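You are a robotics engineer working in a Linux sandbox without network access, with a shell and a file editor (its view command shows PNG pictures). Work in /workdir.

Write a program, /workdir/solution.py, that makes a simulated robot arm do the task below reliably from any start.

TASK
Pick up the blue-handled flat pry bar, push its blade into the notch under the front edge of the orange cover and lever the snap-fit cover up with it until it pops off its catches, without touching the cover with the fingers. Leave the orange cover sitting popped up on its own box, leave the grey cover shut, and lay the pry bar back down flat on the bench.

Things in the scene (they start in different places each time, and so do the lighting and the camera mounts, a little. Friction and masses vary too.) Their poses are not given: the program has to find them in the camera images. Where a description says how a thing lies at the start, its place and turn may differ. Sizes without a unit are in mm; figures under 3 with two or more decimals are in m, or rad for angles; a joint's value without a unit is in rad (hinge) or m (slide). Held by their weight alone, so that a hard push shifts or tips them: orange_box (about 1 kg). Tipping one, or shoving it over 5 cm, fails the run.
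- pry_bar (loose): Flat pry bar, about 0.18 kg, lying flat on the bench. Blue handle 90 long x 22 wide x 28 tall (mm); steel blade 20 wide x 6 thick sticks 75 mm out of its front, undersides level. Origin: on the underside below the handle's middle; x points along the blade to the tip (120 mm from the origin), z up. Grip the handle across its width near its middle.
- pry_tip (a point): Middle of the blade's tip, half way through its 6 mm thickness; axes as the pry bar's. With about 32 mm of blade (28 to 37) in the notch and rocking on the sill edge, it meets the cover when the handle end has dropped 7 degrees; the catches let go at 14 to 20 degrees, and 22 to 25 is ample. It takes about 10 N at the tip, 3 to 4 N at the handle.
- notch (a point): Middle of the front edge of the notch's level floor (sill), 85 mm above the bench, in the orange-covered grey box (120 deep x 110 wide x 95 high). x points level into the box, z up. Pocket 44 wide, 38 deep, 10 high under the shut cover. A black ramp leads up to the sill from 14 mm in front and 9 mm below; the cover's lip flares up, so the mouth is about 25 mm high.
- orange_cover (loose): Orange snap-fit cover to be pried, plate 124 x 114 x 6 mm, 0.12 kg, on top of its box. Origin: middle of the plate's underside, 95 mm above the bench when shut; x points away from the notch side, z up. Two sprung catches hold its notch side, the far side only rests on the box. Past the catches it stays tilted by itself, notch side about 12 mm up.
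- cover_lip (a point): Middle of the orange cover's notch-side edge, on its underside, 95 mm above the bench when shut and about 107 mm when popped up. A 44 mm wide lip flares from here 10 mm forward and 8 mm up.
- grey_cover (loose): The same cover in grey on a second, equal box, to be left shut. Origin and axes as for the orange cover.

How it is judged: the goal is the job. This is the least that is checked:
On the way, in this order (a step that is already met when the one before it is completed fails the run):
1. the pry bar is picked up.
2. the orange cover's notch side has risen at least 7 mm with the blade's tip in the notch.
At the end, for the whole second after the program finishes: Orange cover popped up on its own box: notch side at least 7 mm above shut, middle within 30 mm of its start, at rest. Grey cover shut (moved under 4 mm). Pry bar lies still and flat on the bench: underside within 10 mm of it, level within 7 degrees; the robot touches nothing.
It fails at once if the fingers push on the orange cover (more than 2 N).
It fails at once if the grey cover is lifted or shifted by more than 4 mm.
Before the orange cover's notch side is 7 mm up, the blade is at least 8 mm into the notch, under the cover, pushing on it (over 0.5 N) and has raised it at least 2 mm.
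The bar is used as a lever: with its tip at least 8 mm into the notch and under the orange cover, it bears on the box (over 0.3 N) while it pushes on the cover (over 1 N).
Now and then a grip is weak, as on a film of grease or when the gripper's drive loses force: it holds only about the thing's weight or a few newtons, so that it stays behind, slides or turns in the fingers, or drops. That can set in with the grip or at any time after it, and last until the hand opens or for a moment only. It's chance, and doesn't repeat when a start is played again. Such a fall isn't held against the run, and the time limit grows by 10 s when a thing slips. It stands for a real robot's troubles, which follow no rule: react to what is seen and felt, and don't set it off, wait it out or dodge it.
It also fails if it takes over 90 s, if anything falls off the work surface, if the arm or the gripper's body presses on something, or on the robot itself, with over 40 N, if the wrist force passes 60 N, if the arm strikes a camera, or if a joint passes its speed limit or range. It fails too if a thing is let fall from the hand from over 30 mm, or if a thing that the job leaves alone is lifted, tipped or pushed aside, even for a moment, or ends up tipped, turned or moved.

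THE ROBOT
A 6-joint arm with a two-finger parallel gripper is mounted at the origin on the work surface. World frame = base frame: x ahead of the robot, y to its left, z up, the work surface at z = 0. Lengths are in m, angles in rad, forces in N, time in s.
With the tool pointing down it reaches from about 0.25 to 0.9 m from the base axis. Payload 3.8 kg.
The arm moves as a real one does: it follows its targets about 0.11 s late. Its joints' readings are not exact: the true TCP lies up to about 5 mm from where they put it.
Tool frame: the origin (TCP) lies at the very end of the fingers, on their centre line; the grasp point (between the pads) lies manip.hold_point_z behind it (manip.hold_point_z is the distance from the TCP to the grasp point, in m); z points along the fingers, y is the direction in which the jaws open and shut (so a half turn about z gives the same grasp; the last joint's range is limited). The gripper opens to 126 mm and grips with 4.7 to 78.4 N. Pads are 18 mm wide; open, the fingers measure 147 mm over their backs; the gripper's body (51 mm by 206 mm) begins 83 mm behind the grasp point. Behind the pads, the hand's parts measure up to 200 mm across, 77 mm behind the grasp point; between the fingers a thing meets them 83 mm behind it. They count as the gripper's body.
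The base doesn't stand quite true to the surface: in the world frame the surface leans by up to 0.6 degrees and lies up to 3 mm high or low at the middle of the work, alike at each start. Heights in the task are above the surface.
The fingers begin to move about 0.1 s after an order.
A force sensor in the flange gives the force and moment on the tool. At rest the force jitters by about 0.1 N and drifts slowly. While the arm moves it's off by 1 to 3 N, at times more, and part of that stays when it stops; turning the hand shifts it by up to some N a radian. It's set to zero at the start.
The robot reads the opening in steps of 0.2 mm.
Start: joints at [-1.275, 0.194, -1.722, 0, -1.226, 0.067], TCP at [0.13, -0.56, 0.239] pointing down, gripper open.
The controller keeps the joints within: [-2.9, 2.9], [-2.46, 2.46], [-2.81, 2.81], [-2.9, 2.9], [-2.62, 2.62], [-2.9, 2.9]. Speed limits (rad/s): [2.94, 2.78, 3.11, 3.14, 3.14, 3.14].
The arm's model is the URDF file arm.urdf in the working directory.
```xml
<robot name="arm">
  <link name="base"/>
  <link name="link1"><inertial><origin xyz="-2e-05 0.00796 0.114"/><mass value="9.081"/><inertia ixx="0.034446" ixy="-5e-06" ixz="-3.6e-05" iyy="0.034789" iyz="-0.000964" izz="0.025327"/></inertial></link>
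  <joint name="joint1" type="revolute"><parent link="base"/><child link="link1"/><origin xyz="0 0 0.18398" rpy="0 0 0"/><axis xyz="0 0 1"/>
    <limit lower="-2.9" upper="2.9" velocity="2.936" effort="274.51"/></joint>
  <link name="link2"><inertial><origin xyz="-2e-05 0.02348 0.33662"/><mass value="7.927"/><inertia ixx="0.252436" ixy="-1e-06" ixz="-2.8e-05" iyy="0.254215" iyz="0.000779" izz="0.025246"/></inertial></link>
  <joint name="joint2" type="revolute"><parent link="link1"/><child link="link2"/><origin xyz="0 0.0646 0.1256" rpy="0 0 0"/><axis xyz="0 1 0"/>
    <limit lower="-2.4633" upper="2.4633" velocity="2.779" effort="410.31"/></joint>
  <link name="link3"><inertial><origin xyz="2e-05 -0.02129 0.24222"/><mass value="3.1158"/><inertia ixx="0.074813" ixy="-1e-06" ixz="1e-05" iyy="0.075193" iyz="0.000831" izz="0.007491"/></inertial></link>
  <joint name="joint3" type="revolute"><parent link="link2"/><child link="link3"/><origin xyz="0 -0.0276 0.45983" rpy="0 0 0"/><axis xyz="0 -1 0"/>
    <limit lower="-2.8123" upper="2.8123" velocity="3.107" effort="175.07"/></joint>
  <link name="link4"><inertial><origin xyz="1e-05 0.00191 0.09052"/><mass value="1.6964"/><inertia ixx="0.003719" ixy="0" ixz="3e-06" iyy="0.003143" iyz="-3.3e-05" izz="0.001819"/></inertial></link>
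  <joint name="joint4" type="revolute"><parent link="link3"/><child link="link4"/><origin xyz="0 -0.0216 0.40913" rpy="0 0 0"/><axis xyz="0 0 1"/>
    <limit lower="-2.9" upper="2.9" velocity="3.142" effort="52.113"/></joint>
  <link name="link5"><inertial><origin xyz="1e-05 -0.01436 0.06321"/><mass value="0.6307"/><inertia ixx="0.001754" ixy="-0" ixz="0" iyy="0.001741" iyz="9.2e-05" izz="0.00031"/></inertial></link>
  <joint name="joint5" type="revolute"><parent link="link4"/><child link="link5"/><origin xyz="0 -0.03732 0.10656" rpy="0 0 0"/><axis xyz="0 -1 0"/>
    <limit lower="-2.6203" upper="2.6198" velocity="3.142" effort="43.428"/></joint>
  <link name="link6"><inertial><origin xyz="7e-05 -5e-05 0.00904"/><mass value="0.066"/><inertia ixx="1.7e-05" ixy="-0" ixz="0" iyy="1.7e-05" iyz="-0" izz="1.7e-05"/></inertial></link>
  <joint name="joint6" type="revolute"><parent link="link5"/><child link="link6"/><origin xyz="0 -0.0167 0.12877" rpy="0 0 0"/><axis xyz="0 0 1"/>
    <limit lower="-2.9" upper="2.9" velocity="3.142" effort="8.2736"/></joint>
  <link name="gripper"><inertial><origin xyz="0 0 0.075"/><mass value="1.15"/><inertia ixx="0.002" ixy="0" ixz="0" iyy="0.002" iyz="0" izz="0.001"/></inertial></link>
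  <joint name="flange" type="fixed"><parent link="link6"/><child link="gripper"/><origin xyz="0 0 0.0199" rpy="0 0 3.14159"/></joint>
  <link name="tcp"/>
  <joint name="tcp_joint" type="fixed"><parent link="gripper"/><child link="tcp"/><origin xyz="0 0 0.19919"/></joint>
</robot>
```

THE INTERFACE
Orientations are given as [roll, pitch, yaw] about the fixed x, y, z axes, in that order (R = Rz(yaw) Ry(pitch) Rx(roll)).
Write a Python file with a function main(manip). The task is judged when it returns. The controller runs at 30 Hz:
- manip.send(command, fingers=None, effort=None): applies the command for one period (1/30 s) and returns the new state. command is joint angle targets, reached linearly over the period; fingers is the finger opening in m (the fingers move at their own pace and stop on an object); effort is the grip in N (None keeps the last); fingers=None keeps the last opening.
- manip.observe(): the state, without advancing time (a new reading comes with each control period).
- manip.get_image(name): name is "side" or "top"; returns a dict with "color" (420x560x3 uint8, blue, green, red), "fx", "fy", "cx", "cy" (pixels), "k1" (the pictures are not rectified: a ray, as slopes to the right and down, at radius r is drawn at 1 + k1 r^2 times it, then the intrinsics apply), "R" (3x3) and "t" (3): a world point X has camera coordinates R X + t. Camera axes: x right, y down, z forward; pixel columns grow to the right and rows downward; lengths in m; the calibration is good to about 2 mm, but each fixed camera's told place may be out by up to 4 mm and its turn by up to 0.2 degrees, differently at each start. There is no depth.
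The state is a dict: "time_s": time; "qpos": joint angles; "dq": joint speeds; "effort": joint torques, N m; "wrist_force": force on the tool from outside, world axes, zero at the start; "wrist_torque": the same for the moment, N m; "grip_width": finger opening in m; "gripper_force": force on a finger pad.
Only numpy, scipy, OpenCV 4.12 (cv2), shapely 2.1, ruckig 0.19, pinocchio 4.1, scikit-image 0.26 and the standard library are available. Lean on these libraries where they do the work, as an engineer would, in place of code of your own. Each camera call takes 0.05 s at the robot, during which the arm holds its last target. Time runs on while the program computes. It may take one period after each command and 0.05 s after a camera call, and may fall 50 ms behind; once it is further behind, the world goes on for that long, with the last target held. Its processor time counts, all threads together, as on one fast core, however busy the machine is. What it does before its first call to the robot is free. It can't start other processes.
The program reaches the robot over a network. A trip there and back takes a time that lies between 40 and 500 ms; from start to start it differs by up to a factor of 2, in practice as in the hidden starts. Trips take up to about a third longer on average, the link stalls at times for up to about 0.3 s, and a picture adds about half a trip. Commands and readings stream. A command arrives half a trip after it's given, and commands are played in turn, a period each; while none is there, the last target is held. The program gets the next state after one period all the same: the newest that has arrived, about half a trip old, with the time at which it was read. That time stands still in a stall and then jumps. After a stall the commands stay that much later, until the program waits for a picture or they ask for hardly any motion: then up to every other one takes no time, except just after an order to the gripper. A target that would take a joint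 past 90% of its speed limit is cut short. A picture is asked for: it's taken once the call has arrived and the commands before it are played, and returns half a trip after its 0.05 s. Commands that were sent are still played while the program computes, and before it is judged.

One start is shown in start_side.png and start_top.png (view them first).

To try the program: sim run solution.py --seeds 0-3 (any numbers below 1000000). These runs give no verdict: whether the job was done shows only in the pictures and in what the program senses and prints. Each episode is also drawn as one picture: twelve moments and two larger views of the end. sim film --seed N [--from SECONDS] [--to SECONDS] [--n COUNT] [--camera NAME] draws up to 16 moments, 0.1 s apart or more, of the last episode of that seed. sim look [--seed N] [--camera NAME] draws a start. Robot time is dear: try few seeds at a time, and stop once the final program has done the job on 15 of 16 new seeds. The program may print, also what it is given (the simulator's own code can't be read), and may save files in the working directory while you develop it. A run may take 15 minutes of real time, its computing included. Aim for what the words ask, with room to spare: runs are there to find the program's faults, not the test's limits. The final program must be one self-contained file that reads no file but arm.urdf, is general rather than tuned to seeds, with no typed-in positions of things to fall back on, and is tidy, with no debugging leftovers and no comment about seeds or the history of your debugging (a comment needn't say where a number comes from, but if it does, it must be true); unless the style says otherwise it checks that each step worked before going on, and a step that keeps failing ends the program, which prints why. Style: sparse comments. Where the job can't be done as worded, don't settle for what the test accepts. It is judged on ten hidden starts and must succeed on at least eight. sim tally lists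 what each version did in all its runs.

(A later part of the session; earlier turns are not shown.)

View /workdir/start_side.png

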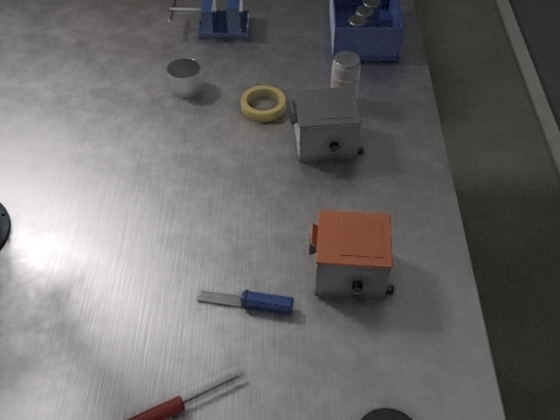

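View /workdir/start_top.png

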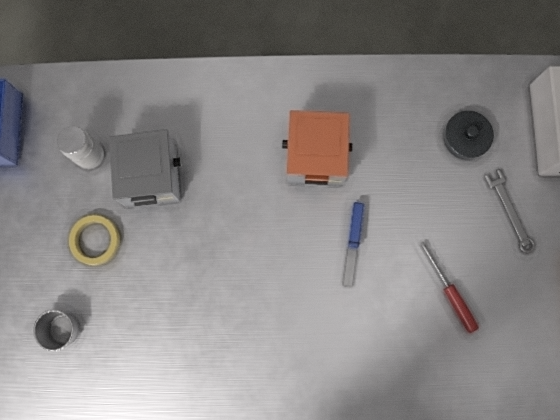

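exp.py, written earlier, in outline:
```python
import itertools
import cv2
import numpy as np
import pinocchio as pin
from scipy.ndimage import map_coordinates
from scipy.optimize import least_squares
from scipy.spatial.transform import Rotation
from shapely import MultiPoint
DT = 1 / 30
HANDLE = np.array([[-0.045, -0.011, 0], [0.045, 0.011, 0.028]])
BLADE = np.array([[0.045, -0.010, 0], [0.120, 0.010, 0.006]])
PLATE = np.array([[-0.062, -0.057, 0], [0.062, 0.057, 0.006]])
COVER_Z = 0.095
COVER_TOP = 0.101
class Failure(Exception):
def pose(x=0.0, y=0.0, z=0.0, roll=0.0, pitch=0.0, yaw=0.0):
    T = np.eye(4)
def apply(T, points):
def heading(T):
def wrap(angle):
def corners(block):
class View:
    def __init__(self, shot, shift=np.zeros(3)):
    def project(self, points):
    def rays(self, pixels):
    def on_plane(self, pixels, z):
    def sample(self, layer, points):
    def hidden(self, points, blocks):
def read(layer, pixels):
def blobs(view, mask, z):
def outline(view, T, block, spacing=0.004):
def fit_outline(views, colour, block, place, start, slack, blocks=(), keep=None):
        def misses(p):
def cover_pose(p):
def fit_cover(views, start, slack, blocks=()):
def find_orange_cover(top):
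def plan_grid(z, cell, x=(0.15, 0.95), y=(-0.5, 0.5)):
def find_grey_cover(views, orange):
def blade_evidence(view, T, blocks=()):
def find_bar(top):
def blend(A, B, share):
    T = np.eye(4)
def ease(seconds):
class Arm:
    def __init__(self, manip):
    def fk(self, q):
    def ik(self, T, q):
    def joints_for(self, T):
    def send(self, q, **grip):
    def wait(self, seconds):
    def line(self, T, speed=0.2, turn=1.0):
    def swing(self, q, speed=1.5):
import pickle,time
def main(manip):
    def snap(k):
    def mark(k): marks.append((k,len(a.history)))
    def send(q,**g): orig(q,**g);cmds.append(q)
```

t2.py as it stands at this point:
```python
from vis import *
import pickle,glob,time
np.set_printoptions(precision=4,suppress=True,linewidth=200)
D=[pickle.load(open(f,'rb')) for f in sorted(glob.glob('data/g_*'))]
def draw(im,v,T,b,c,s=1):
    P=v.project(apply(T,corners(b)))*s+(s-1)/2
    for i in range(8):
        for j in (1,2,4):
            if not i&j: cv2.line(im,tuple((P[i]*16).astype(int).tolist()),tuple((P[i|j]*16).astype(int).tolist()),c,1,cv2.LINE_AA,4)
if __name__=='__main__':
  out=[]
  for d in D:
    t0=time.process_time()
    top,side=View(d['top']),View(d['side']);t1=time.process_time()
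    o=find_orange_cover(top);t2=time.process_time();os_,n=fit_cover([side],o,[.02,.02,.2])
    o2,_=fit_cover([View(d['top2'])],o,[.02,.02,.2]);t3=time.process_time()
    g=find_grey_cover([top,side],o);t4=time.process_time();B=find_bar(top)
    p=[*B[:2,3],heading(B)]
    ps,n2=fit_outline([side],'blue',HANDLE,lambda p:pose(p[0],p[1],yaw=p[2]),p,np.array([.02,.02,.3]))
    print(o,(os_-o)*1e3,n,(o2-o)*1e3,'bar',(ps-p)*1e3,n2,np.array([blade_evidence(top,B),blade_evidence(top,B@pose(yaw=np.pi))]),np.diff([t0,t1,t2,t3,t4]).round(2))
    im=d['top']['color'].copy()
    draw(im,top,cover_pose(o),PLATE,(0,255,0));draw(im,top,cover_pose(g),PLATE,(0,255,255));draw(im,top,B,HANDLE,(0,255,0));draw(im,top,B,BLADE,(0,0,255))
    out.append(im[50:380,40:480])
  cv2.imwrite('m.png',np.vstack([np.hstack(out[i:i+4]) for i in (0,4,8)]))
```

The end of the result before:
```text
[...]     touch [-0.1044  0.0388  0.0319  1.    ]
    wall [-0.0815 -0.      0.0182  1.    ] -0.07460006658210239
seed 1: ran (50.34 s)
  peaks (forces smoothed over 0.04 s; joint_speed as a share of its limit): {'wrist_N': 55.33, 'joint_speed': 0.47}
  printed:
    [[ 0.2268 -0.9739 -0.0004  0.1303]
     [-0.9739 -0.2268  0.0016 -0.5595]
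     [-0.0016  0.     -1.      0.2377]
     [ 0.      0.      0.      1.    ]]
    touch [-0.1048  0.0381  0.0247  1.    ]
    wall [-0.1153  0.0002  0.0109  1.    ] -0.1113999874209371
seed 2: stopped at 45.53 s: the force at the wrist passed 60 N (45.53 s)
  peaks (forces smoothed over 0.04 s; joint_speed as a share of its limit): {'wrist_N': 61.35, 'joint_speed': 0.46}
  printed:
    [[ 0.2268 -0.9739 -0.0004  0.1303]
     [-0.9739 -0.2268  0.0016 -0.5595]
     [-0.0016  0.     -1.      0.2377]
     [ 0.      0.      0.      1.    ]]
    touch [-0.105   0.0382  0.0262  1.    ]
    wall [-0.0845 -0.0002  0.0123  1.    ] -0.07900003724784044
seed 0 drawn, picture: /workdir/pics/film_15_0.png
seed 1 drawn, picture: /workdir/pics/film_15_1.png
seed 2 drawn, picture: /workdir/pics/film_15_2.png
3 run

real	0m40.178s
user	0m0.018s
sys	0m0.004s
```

```bash
cd /workdir; cat > t4.py <<'E'
from exp import *
import glob,sys
np.set_printoptions(precision=3,suppress=True,linewidth=200)
class M:
    def observe(s): return dict(qpos=[-1.275, 0.194, -1.722, 0, -1.226, 0.067])
a=Arm(M())
def plot(series,marks,W=1900,H=170):
    out=[]
    for name,Y in series:
        im=np.full((H,W,3),255,'u1');Y=np.array(Y).reshape(len(Y),-1);lo,hi=Y.min(),Y.max()
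        if name[0]=='F': lo,hi=max(lo,-12),min(hi,12)
        X=np.arange(len(Y))*W/len(Y)
        for k,i in marks: cv2.line(im,(int(i*W/len(Y)),0),(int(i*W/len(Y)),H),(200,200,200));cv2.putText(im,k,(int(i*W/len(Y)),H-4),0,.4,(0,0,0))
        f=lambda y:(H-5-(y-lo)/(hi-lo+1e-9)*(H-10))
        cv2.line(im,(0,int(f(0))),(W,int(f(0))),(200,200,200))
        for j in range(Y.shape[1]): cv2.polylines(im,[np.c_[X,f(Y[:,j])].astype(np.int32)],0,[(0,0,255),(0,160,0),(255,0,0)][j],1)
        cv2.putText(im,f'{name} {lo:.3f}..{hi:.3f}',(5,14),0,.5,(0,0,0));out.append(im)
    return np.vstack(out)
if __name__=='__main__':
  ims=[]
  for f in sorted(glob.glob('data/e_*')):
    d=pickle.load(open(f,'rb'));h=d['h'];R=d['N'][:3,:3]
    print(f,d['N'][:3,3],[(k,h[min(i,len(h)-1)]['time_s']) for k,i in d['marks']])
    print([(k,round(h[i-1]['grip_width'],4),round(h[i-1]['gripper_force'],1)) for k,i in d['marks']])
    ims.append(plot([('F',[s['wrist_force']@R for s in h]),('T',[np.clip(s['wrist_torque']@R,-1.5,1.5) for s in h]),('err',[np.clip((a.fk(s['qpos'])[:3,3]-a.fk(c)[:3,3])@R,-.005,.005) for s,c in zip(h,d['cmds'])])],d['marks']))
  cv2.imwrite('m.png',np.vstack(ims))
E
python3 t4.py
```

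View /workdir/m.png

View /workdir/pics/film_15_2.png

```text
data/e_1799213764202796161.pkl [0.644 0.238 0.085] [('start', 0.6833), ('open', 5.0667), ('shut', 6.3), ('up', 8.3583), ('hover', 12.1583), ('probe', 13.8333), ('probed', 16.575), ('rel', 18.475), ('pre', 20.7583), ('ins', 21.0583), ('wall', 27.1667), ('in', 29.1417), ('pry', 29.3667), ('pried', 34.7333), ('out', 36.25), ('after', 39.05), ('down', 43.775)]
[('start', 0.1263, 0.0), ('open', 0.055, 0.0), ('shut', 0.0216, 69.9), ('up', 0.0216, 69.9), ('hover', 0.0216, 69.9), ('probe', 0.0216, 69.9), ('probed', 0.0216, 69.9), ('rel', 0.0216, 69.9), ('pre', 0.0216, 69.9), ('ins', 0.0216, 69.9), ('wall', 0.0216, 69.9), ('in', 0.0216, 69.9), ('pry', 0.0216, 69.9), ('pried', 0.0216, 69.9), ('out', 0.0216, 70.0), ('after', 0.0216, 70.0), ('down', 0.0216, 70.0)]
data/e_1799213765479904845.pkl [0.66  0.108 0.085] [('start', 0.7167), ('open', 4.8917), ('shut', 6.1333), ('up', 8.1833), ('hover', 11.3583), ('probe', 13.0417), ('probed', 14.9083), ('rel', 16.8083), ('pre', 19.2167), ('ins', 19.5333), ('wall', 25.975), ('in', 28.15), ('pry', 28.35), ('pried', 33.8167), ('out', 35.3083), ('after', 38.2833), ('down', 42.1917), ('open2', 44.2833), ('end', 46.0833)]
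[('start', 0.1263, 0.0), ('open', 0.055, 0.0), ('shut', 0.0216, 61.1), ('up', 0.0216, 70.0), ('hover', 0.0216, 70.0), ('probe', 0.0216, 70.0), ('probed', 0.0216, 70.0), ('rel', 0.0216, 70.0), ('pre', 0.0216, 70.0), ('ins', 0.0216, 70.0), ('wall', 0.0216, 70.0), ('in', 0.0216, 70.0), ('pry', 0.0216, 70.0), ('pried', 0.0216, 70.0), ('out', 0.0216, 70.0), ('after', 0.0216, 70.0), ('down', 0.0216, 70.0), ('open2', 0.055, 0.0), ('end', 0.055, 0.0)]
data/e_1799213769936208849.pkl [ 0.507 -0.169  0.085] [('start', 0.575), ('open', 6.0), ('shut', 7.2333), ('up', 9.275), ('hover', 14.3417), ('probe', 16.0167), ('probed', 19.025), ('rel', 20.925), ('pre', 23.125), ('ins', 23.425), ('wall', 26.8), ('in', 28.7417), ('pry', 28.95), ('pried', 34.225), ('out', 35.725), ('after', 37.7167), ('down', 43.75), ('open2', 46.4167), ('end', 48.2417)]
[('start', 0.1263, 0.0), ('open', 0.055, 0.0), ('shut', 0.0218, 68.4), ('up', 0.0218, 68.5), ('hover', 0.0218, 68.5), ('probe', 0.0218, 68.5), ('probed', 0.0218, 68.5), ('rel', 0.0218, 68.5), ('pre', 0.0218, 68.5), ('ins', 0.0218, 68.5), ('wall', 0.0218, 68.6), ('in', 0.0218, 68.5), ('pry', 0.0218, 68.5), ('pried', 0.0218, 68.5), ('out', 0.0218, 68.5), ('after', 0.0218, 68.5), ('down', 0.0218, 68.5), ('open2', 0.055, 0.0), ('end', 0.055, 0.0)]
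```

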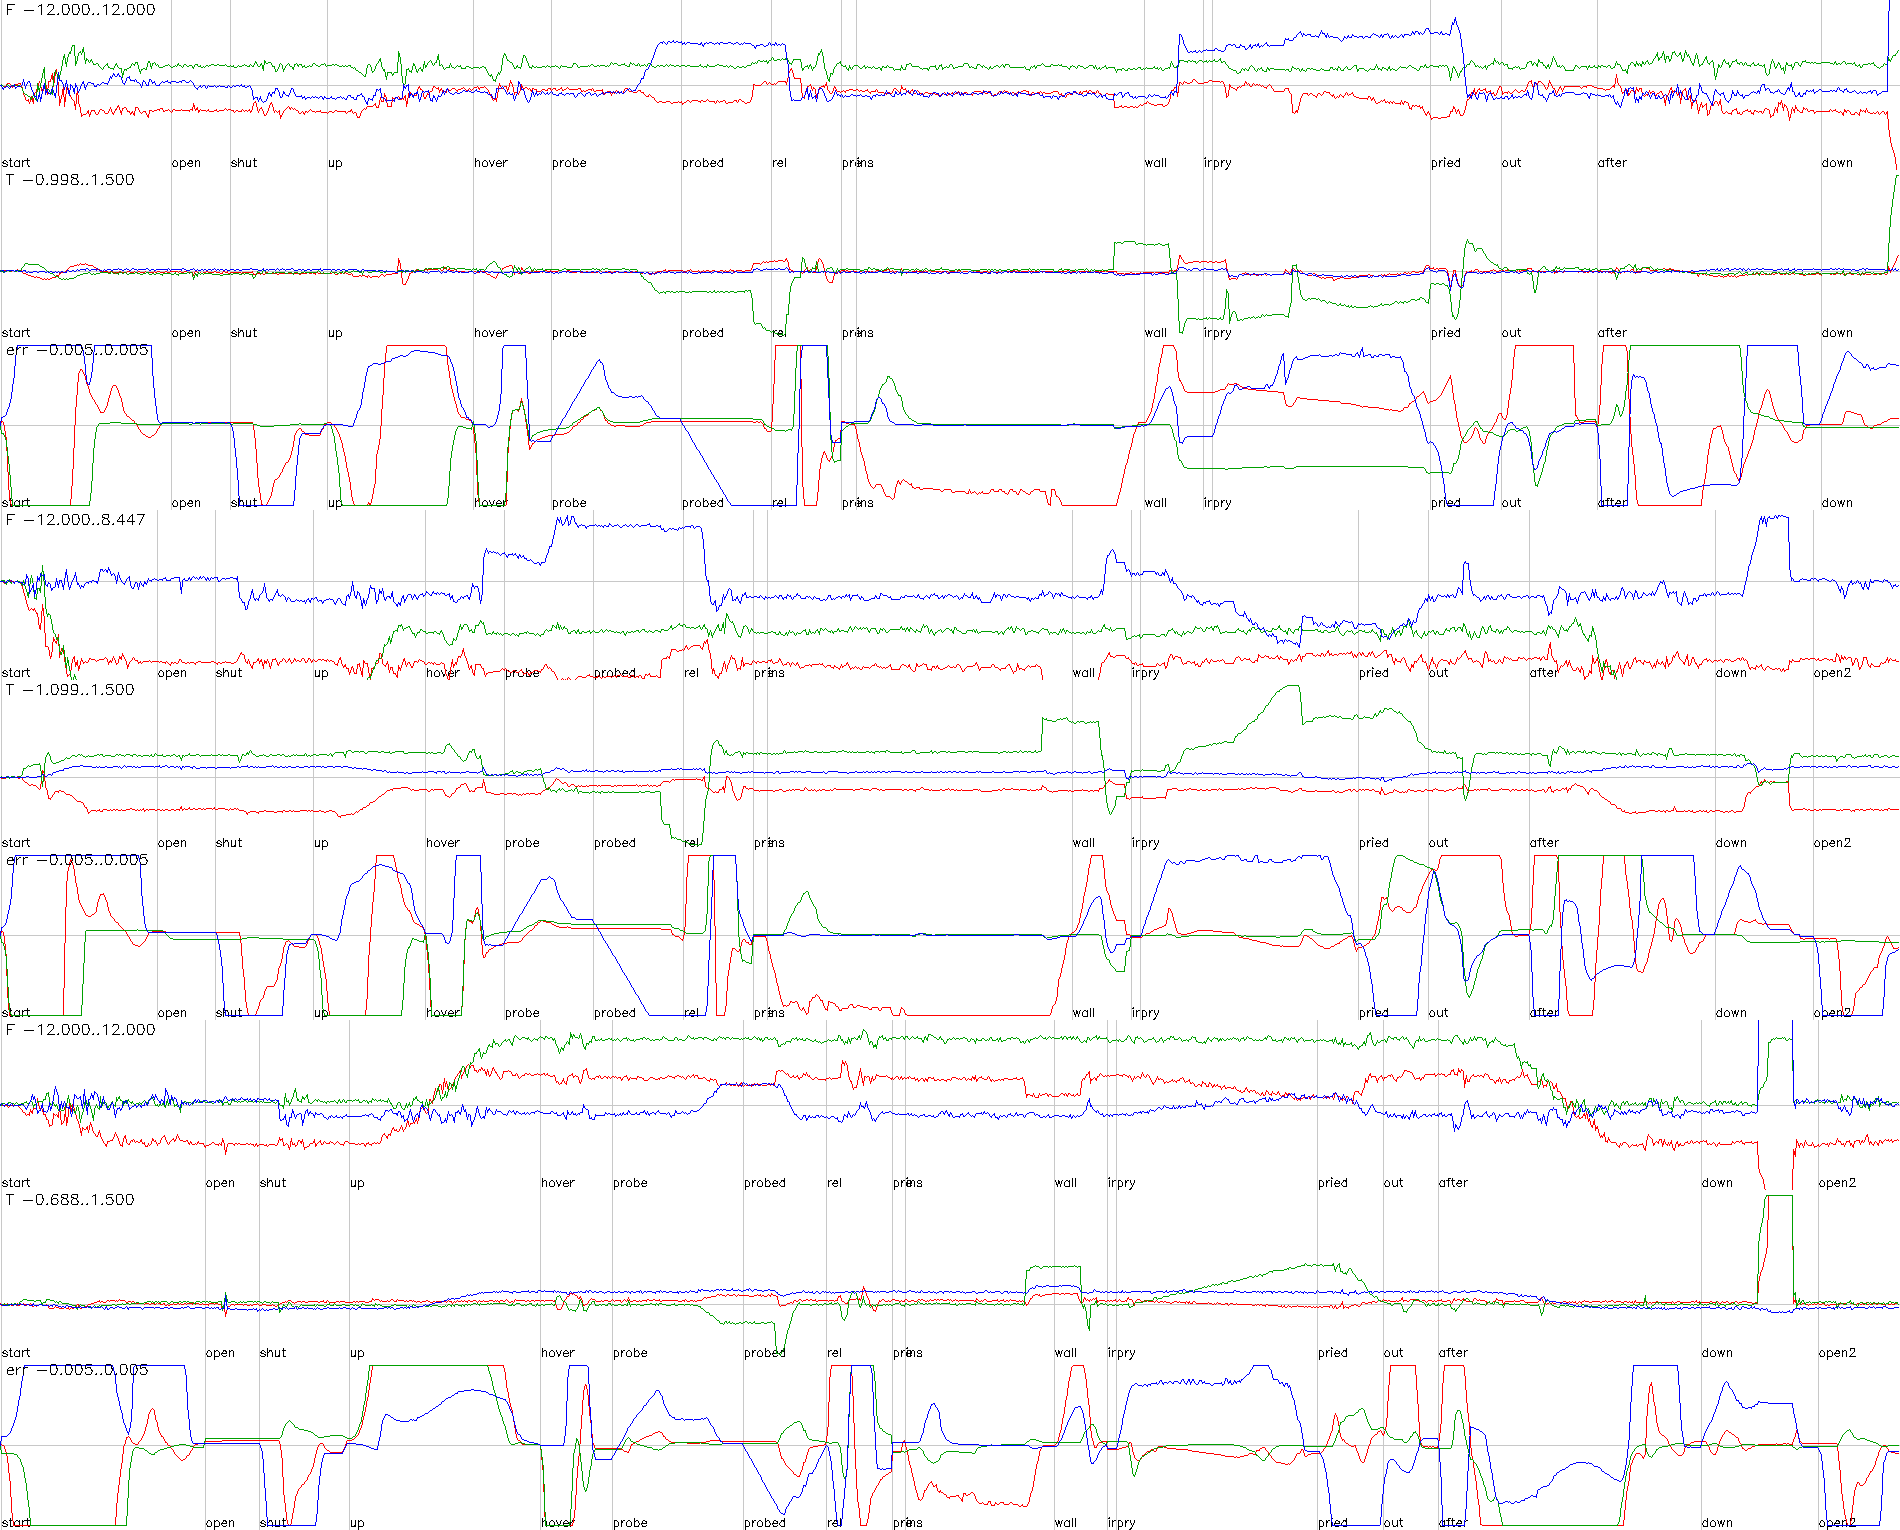

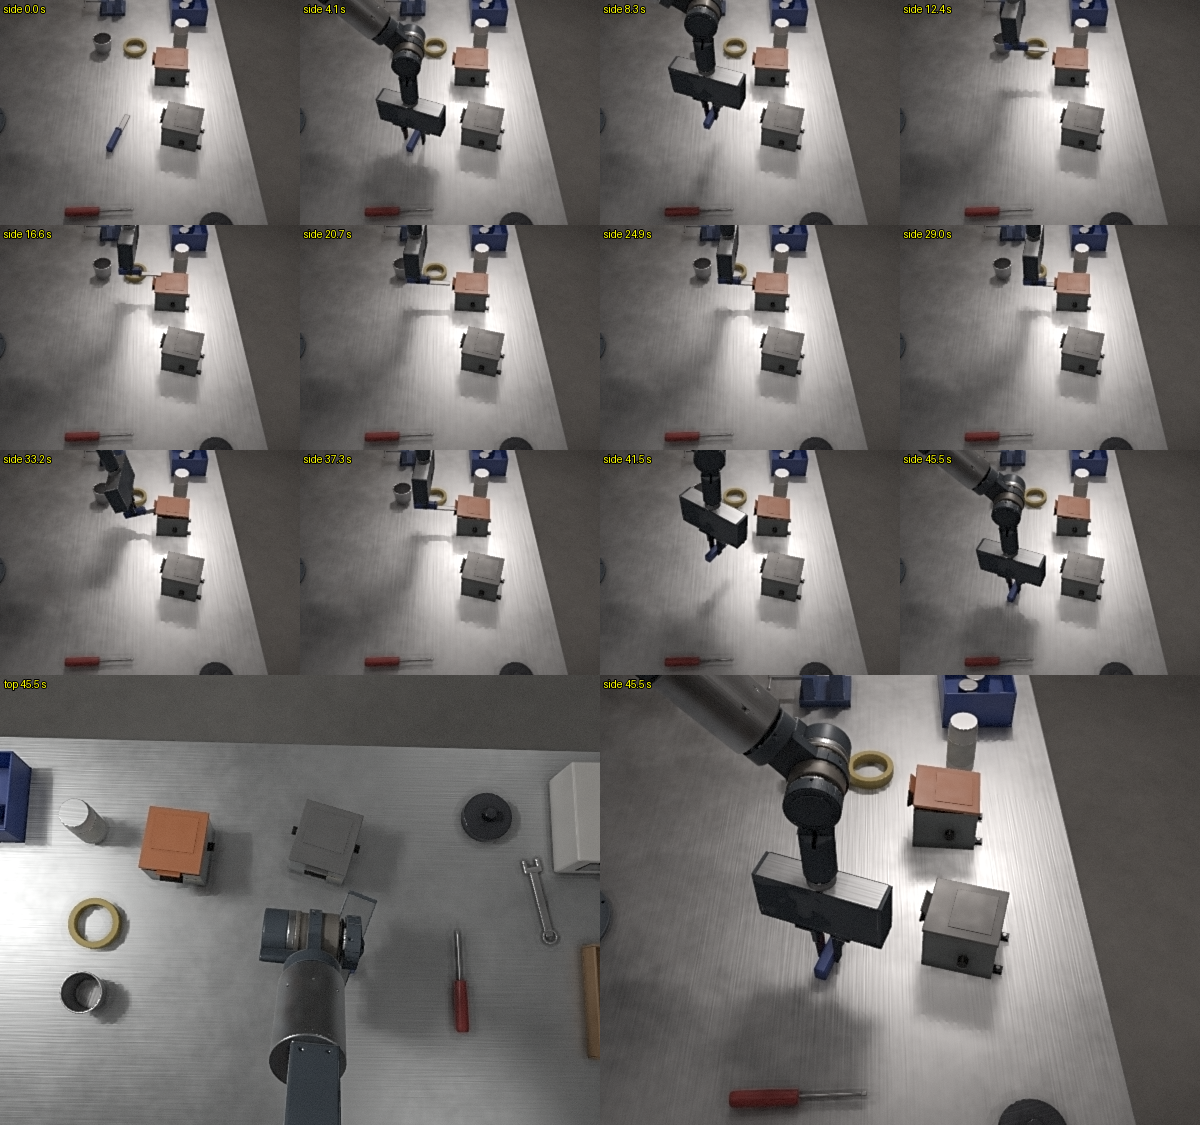

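```bash
cd /workdir; cat > t5.py <<'E'
from t4 import *
from t2 import draw
rows=[];ims=[]
for f in sorted(glob.glob('data/e_*')):
    d=pickle.load(open(f,'rb'));h=d['h'];N=d['N'];m=dict(d['marks'])
    i0,i1=m['hover'],m['after'];mk=[(k,i-i0) for k,i in d['marks'] if i0<=i<i1]
    Q=np.array([s['qpos'] for s in h[i0:i1]]);C=np.array(d['cmds'][i0:i1])
    P=np.array([(np.linalg.inv(N)@a.fk(q))[:3,3] for q in Q]);PC=np.array([(np.linalg.inv(N)@a.fk(q))[:3,3] for q in C])
    if len(ims)<2: ims.append(plot([('z',np.c_[P[:,2],PC[:,2]]),('q1',np.c_[Q[:,0],C[:,0]]),('q2',np.c_[Q[:,1],C[:,1]]),('q3',np.c_[Q[:,2],C[:,2]]),('q5',np.clip(Q-C,-.01,.01)[:,3:])],mk))
    for n in('side','top'):
      row=[]
      for k in('hover','pre','in','pried','after'):
        s=d['shots'][k];v=View(s[n]);B=a.fk(s['q'])@np.linalg.inv(d['G'])
        im=cv2.resize(s[n]['color'],None,fx=3,fy=3,interpolation=cv2.INTER_CUBIC)
        im=(255*(im/255)**.7).astype('u1')
        for P in v.project(apply(B,np.r_[corners(HANDLE),corners(BLADE)]))*3+1: cv2.circle(im,tuple(P.round().astype(int).tolist()),1,(0,255,0),-1)
        row.append(cv2.getRectSubPix(im,(400,290),tuple((v.project(apply(N,[-.08,0,.02]))*3).round().tolist())))
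      rows.append(np.hstack(row))
cv2.imwrite('m2.png',np.vstack(rows));cv2.imwrite('m.png',np.vstack(ims))
E
python3 t5.py
```

View /workdir/m.png

View /workdir/m2.png

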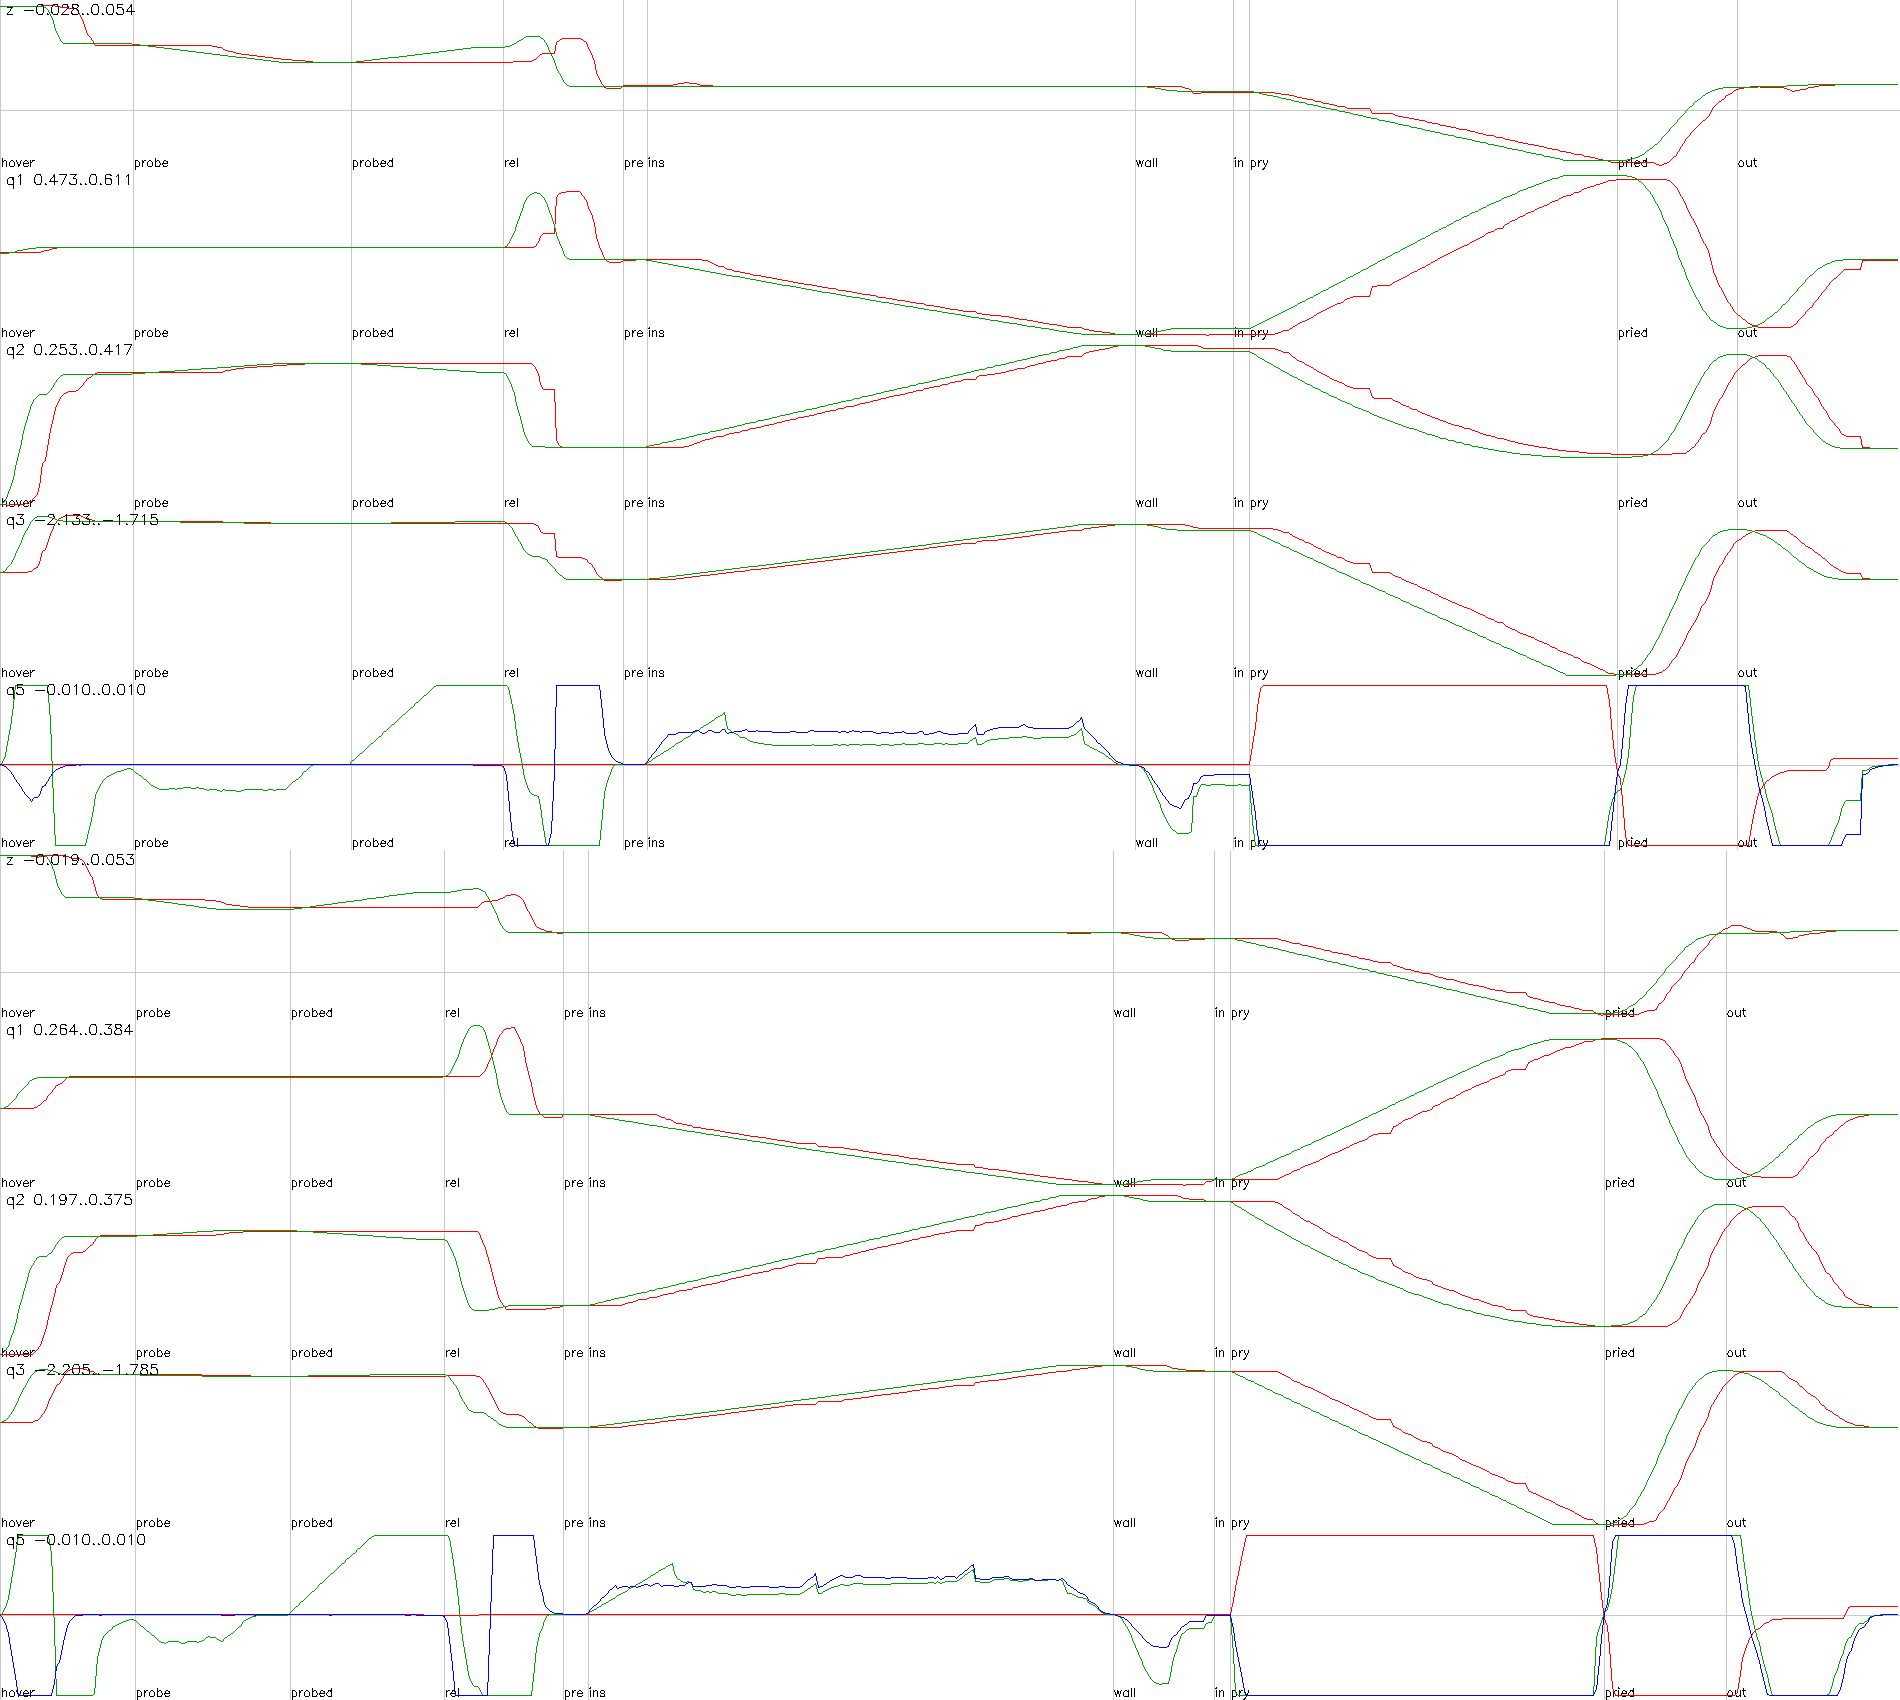

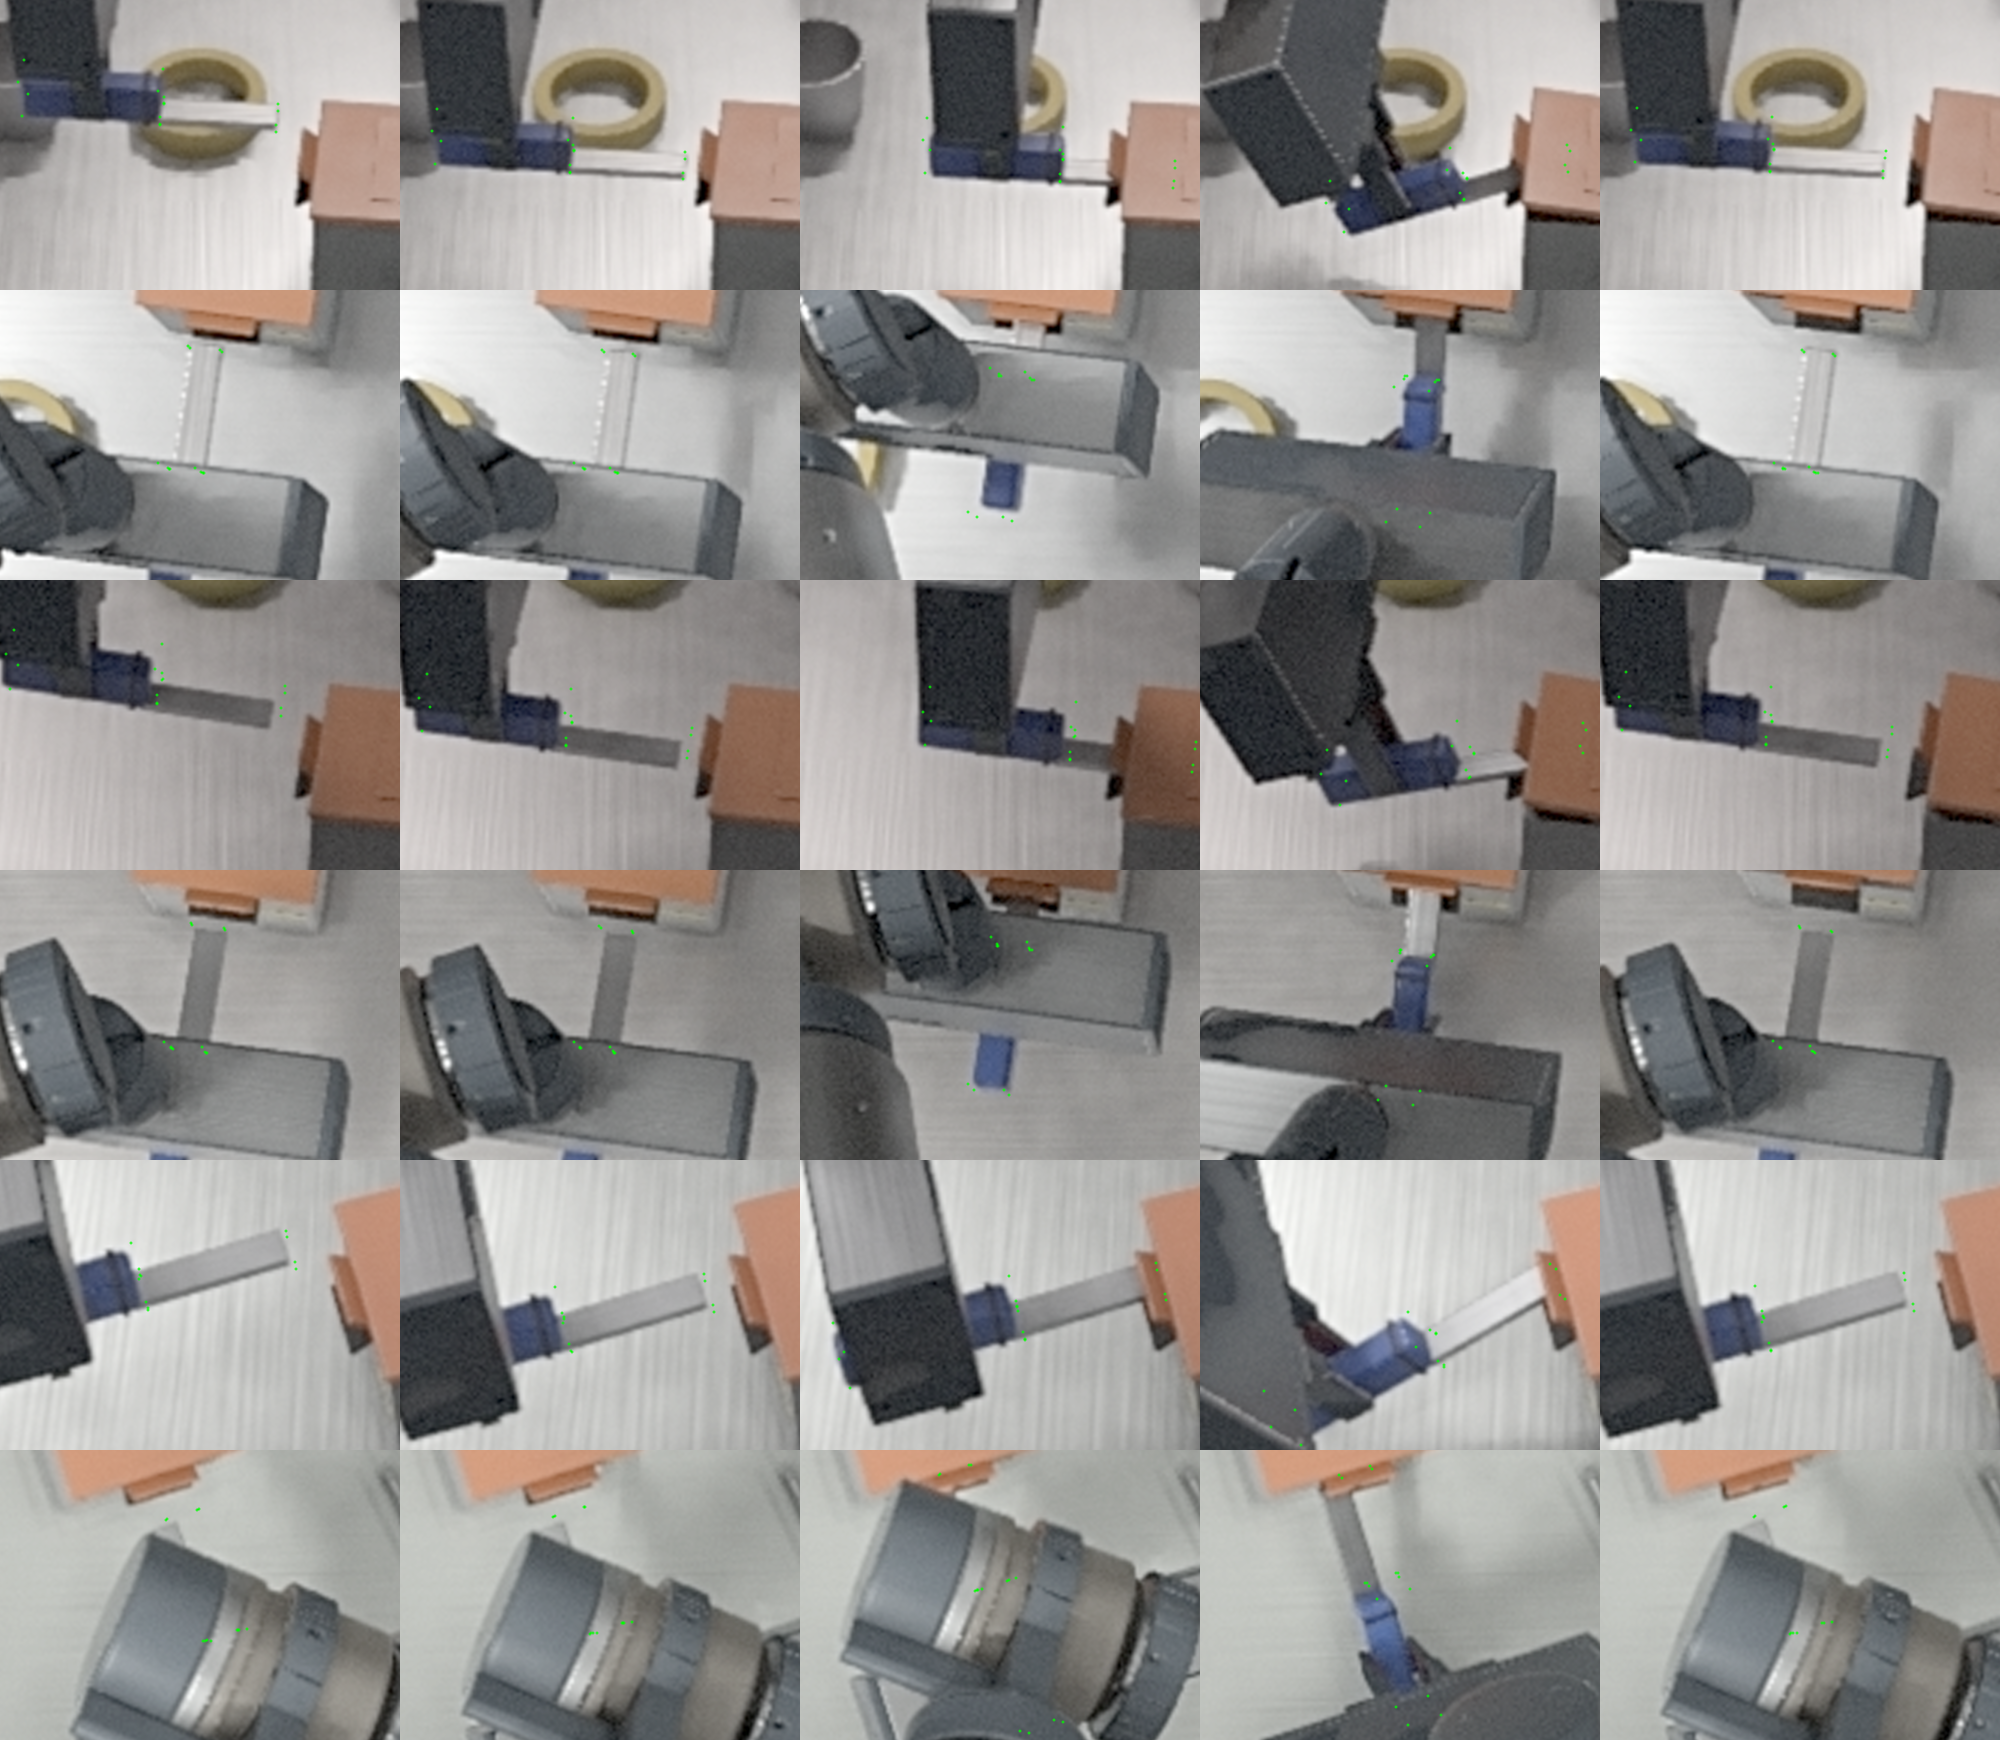

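```bash
cd /workdir; cat > t6.py <<'E'
from t4 import *
for f in sorted(glob.glob('data/e_*')):
    d=pickle.load(open(f,'rb'));h=d['h'];N=d['N'];m=dict(d['marks']);R=N[:3,:3]
    W=np.array([np.r_[s['wrist_force']@R,s['wrist_torque']@R] for s in h]);P=np.array([(np.linalg.inv(N)@a.fk(s['qpos']))[:3,3] for s in h])*1e3
    print(f,'noise ins',W[m['ins']+20:m['ins']+80].std(0),'rest',W[m['ins']-8:m['ins']].std(0))
    Rb=R.T@d['B'][:3,:3];dw=W[m['up']-10:m['up']].mean(0)-W[m['open']-8:m['open']].mean(0);print('weight',dw[:3]@Rb,dw[3:]@Rb)
    i=m['probe'];w0=W[i-6:i].mean(0)
    for j in range(i+20,m['probed'],3): print('  ',round(h[j]['time_s'],2),P[j].round(1),(W[j]-w0).round(2))
    if 'open2' not in m:
      for j in range(len(h)-12,len(h)): print('  dn',P[j].round(1),W[j].round(1))
    i=m['open'];print([ (round(s['grip_width']*1e3),round(s['gripper_force'])) for s in h[i:i+36:2]])
    print([ (round(s['grip_width']*1e3)) for s in h[:60:3]])
E
python3 t6.py
```

```text
data/e_1799213764202796161.pkl noise ins [0.303 0.279 0.229 0.012 0.015 0.009] rest [0.128 0.235 0.12  0.007 0.006 0.007]
weight [ 0.17   0.314 -2.229] [ 0.013  0.021 -0.001]
   14.52 [-104.6   38.5   33. ] [-0.1   0.02 -0.42 -0.01 -0.01  0.  ]
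   14.61 [-104.3   38.7   33. ] [ 0.03  0.21  0.01 -0.02 -0.   -0.  ]
   14.71 [-104.1   38.9   33. ] [ 0.13  0.34 -0.26 -0.01  0.01  0.  ]
   14.81 [-103.9   39.1   33. ] [-0.15  0.12 -0.44 -0.01 -0.01  0.01]
   14.9 [-104.2   38.9   32.4] [-0.03  0.14  0.12 -0.01  0.01 -0.  ]
   15.01 [-104.8   38.4   30.7] [-0.27  0.14  0.13 -0.02  0.01 -0.  ]
   15.1 [-105.    38.2   29.6] [-0.85  0.68  0.1  -0.01  0.   -0.03]
   15.2 [-105.1   38.2   28.9] [-0.21  0.51 -0.03 -0.   -0.    0.01]
   15.32 [-105.1   38.2   28.3] [-0.3   0.26  0.27 -0.01 -0.   -0.01]
   15.42 [-105.1   38.2   27.7] [ 0.13  0.17  0.19 -0.01 -0.    0.01]
   15.51 [-105.1   38.2   27.3] [-0.35  0.59  0.53 -0.01 -0.    0.  ]
   15.6 [-105.1   38.2   26.8] [-0.49  0.13  0.37 -0.    0.   -0.01]
   15.71 [-105.    38.2   26.3] [-0.18  0.06  1.6  -0.03 -0.07 -0.01]
   15.82 [-104.9   38.3   25.9] [-0.68  0.27  2.99 -0.04 -0.16 -0.02]
   15.9 [-104.8   38.3   25.6] [-0.81  0.42  3.94 -0.04 -0.21 -0.02]
   16.01 [-104.8   38.4   25.2] [-1.31 -0.16  5.92 -0.03 -0.3  -0.04]
   16.12 [-104.8   38.4   24.8] [-1.78 -0.02  7.51  0.   -0.37 -0.  ]
   16.22 [-104.8   38.4   24.7] [-1.9   0.03  7.71  0.01 -0.34 -0.  ]
   16.3 [-104.8   38.4   24.7] [-1.82  0.07  7.67  0.01 -0.34  0.01]
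   16.42 [-104.8   38.4   24.7] [-1.91  0.16  7.87  0.01 -0.35 -0.01]
   16.52 [-104.8   38.4   24.7] [-1.78  0.16  7.62  0.01 -0.35 -0.  ]
  dn [-114.7 -327.7  -75.8] [-4.1  2.8 -1.1 -0.1 -0.   0. ]
  dn [-114.6 -327.7  -76.1] [-4.   2.8 -1.  -0.  -0.   0. ]
  dn [-114.6 -327.7  -76.3] [-4.2  3.3 -1.  -0.  -0.   0. ]
  dn [-114.5 -327.7  -76.6] [-4.4  3.1 -1.  -0.1 -0.   0. ]
  dn [-114.5 -327.7  -76.7] [-4.  3. -1. -0. -0.  0.]
  dn [-114.5 -327.7  -76.9] [-6.2  4.1  9.5  0.1  0.3  0. ]
  dn [-114.4 -327.7  -76.9] [-8.3  3.5 20.7 -0.   0.8  0. ]
  dn [-114.4 -327.7  -77. ] [-9.6  4.2 26.6  0.   1.1  0. ]
  dn [-114.4 -327.7  -77. ] [-9.8  4.4 28.9  0.1  1.2  0. ]
  dn [-114.4 -327.7  -77. ] [-11.1   4.4  33.3   0.1   1.4   0. ]
  dn [-114.4 -327.7  -77. ] [-12.7   4.8  40.    0.2   1.7   0. ]
  dn [-114.4 -327.7  -77. ] [-13.9   5.2  46.4   0.2   2.1   0. ]
[(55, 0), (55, 0), (55, 0), (55, 0), (55, 0), (53, 0), (38, 0), (23, 0), (22, 70), (22, 70), (22, 70), (22, 70), (22, 70), (22, 70), (22, 70), (22, 70), (22, 70), (22, 70)]
[126, 126, 126, 126, 122, 100, 82, 59, 55, 55, 55, 55, 55, 55, 55, 55, 55, 55, 55, 55]
data/e_1799213765479904845.pkl noise ins [0.223 0.261 0.24  0.01  0.009 0.008] rest [0.084 0.074 0.143 0.006 0.008 0.005]
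weight [ 0.453  0.183 -2.606] [-0.01   0.012 -0.005]
   13.7 [-104.4   38.8   33.3] [ 0.04 -0.12 -1.26 -0.01  0.08  0.  ]
   13.79 [-104.1   38.9   33.3] [-0.21 -0.34 -1.52 -0.01  0.1   0.01]
   13.89 [-104.2   38.9   33. ] [ 0.85  0.42 -1.    0.07 -0.17  0.04]
   13.99 [-104.2   38.9   32.6] [ 0.47  0.41  0.87  0.1  -0.21  0.04]
   14.07 [-104.4   38.8   31.9] [-0.25  1.01  2.66  0.21 -0.26  0.09]
   14.19 [-104.5   38.7   30.9] [-1.3   0.64  3.98  0.22 -0.22  0.1 ]
   14.29 [-104.5   38.7   30.4] [-1.17  0.99  3.84  0.18 -0.25  0.09]
   14.4 [-104.5   38.7   29.9] [-0.8   0.07  3.55  0.12 -0.25  0.05]
   14.49 [-104.6   38.7   29.6] [-1.27  0.52  4.79  0.16 -0.28  0.06]
   14.59 [-104.6   38.7   29.5] [-0.73  0.54  3.3   0.13 -0.3   0.05]
   14.69 [-104.6   38.7   29.5] [-0.83  0.32  3.63  0.13 -0.28  0.07]
   14.78 [-104.6   38.7   29.5] [-0.57  0.28  3.46  0.13 -0.29  0.06]
   14.88 [-104.6   38.7   29.5] [-0.73  0.35  3.58  0.14 -0.27  0.05]
[(55, 0), (55, 0), (55, 0), (55, 0), (55, 0), (51, 0), (43, 0), (27, 0), (22, 70), (22, 70), (22, 70), (22, 62), (22, 61), (22, 61), (22, 61), (22, 61), (22, 61), (22, 61)]
[126, 126, 126, 126, 122, 102, 83, 62, 56, 55, 55, 55, 55, 55, 55, 55, 55, 55, 55, 55]
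data/e_1799213769936208849.pkl noise ins [0.196 0.208 0.279 0.009 0.009 0.008] rest [0.178 0.174 0.092 0.007 0.017 0.007]
weight [-0.075 -0.017 -2.29 ] [ 0.005  0.047 -0.003]
   16.68 [-104.6   38.    32.7] [-0.14  0.02  0.24  0.01 -0.   -0.01]
   16.78 [-104.5   37.9   32.6] [-0.46  0.01  0.03 -0.01  0.    0.  ]
   16.87 [-104.4   37.8   32.4] [-0.04 -0.12  0.13  0.01  0.02  0.01]
   16.98 [-104.2   37.7   32.3] [-0.28 -0.09 -0.    0.   -0.01 -0.01]
   17.08 [-104.2   37.7   31.8] [-0.42 -0.16  0.23  0.02  0.01 -0.  ]
   17.18 [-104.4   37.9   30.7] [-0.14  0.44  0.18  0.    0.    0.01]
   17.28 [-104.7   38.    29.5] [ 0.31 -0.14  0.3   0.   -0.01  0.  ]
   17.38 [-104.8   38.1   28.7] [-0.07 -0.18 -0.26  0.    0.   -0.  ]
   17.48 [-104.9   38.1   28.1] [ 0.22  0.06  0.16 -0.   -0.01  0.01]
   17.57 [-104.9   38.1   27.7] [-0.02 -0.02  0.33 -0.    0.    0.  ]
   17.68 [-104.9   38.1   27.1] [-0.33 -0.02  0.23  0.01  0.    0.01]
   17.77 [-104.9   38.1   26.6] [-0.03  0.2   0.27  0.   -0.    0.02]
   17.88 [-104.9   38.1   26.1] [ 0.02 -0.06  0.34  0.01 -0.    0.01]
   17.98 [-104.9   38.1   25.6] [-0.16  0.23  0.49  0.   -0.02  0.03]
   18.08 [-104.8   38.1   25.1] [-0.07  0.03  1.34  0.03 -0.06  0.03]
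   18.18 [-104.8   38.1   24.7] [-0.47  0.14  2.34  0.04 -0.1   0.02]
   18.27 [-104.7   38.1   24.2] [-0.31 -0.1   2.67  0.05 -0.15  0.03]
   18.39 [-104.7   38.    23.7] [-0.53 -0.14  3.3   0.07 -0.2   0.04]
   18.49 [-104.8   38.1   23.2] [-1.27  0.28  4.4   0.09 -0.26  0.03]
   18.58 [-104.8   38.1   23.1] [-1.01 -0.01  4.6   0.06 -0.23  0.04]
   18.68 [-104.8   38.1   23.1] [-1.    0.16  4.54  0.07 -0.22  0.02]
   18.78 [-104.8   38.1   23.1] [-1.31  0.09  4.45  0.08 -0.25  0.03]
   18.88 [-104.8   38.1   23.1] [-1.37  0.06  4.33  0.08 -0.26  0.03]
   18.98 [-104.8   38.1   23.1] [-1.25 -0.02  4.52  0.07 -0.26  0.02]
[(55, 0), (55, 0), (55, 0), (55, 0), (55, 0), (47, 0), (32, 0), (22, 62), (22, 68), (22, 68), (22, 68), (22, 68), (22, 68), (22, 68), (22, 68), (22, 68), (22, 68), (22, 68)]
[126, 126, 126, 125, 107, 85, 65, 56, 55, 55, 55, 55, 55, 55, 55, 55, 55, 55, 55, 55]
```

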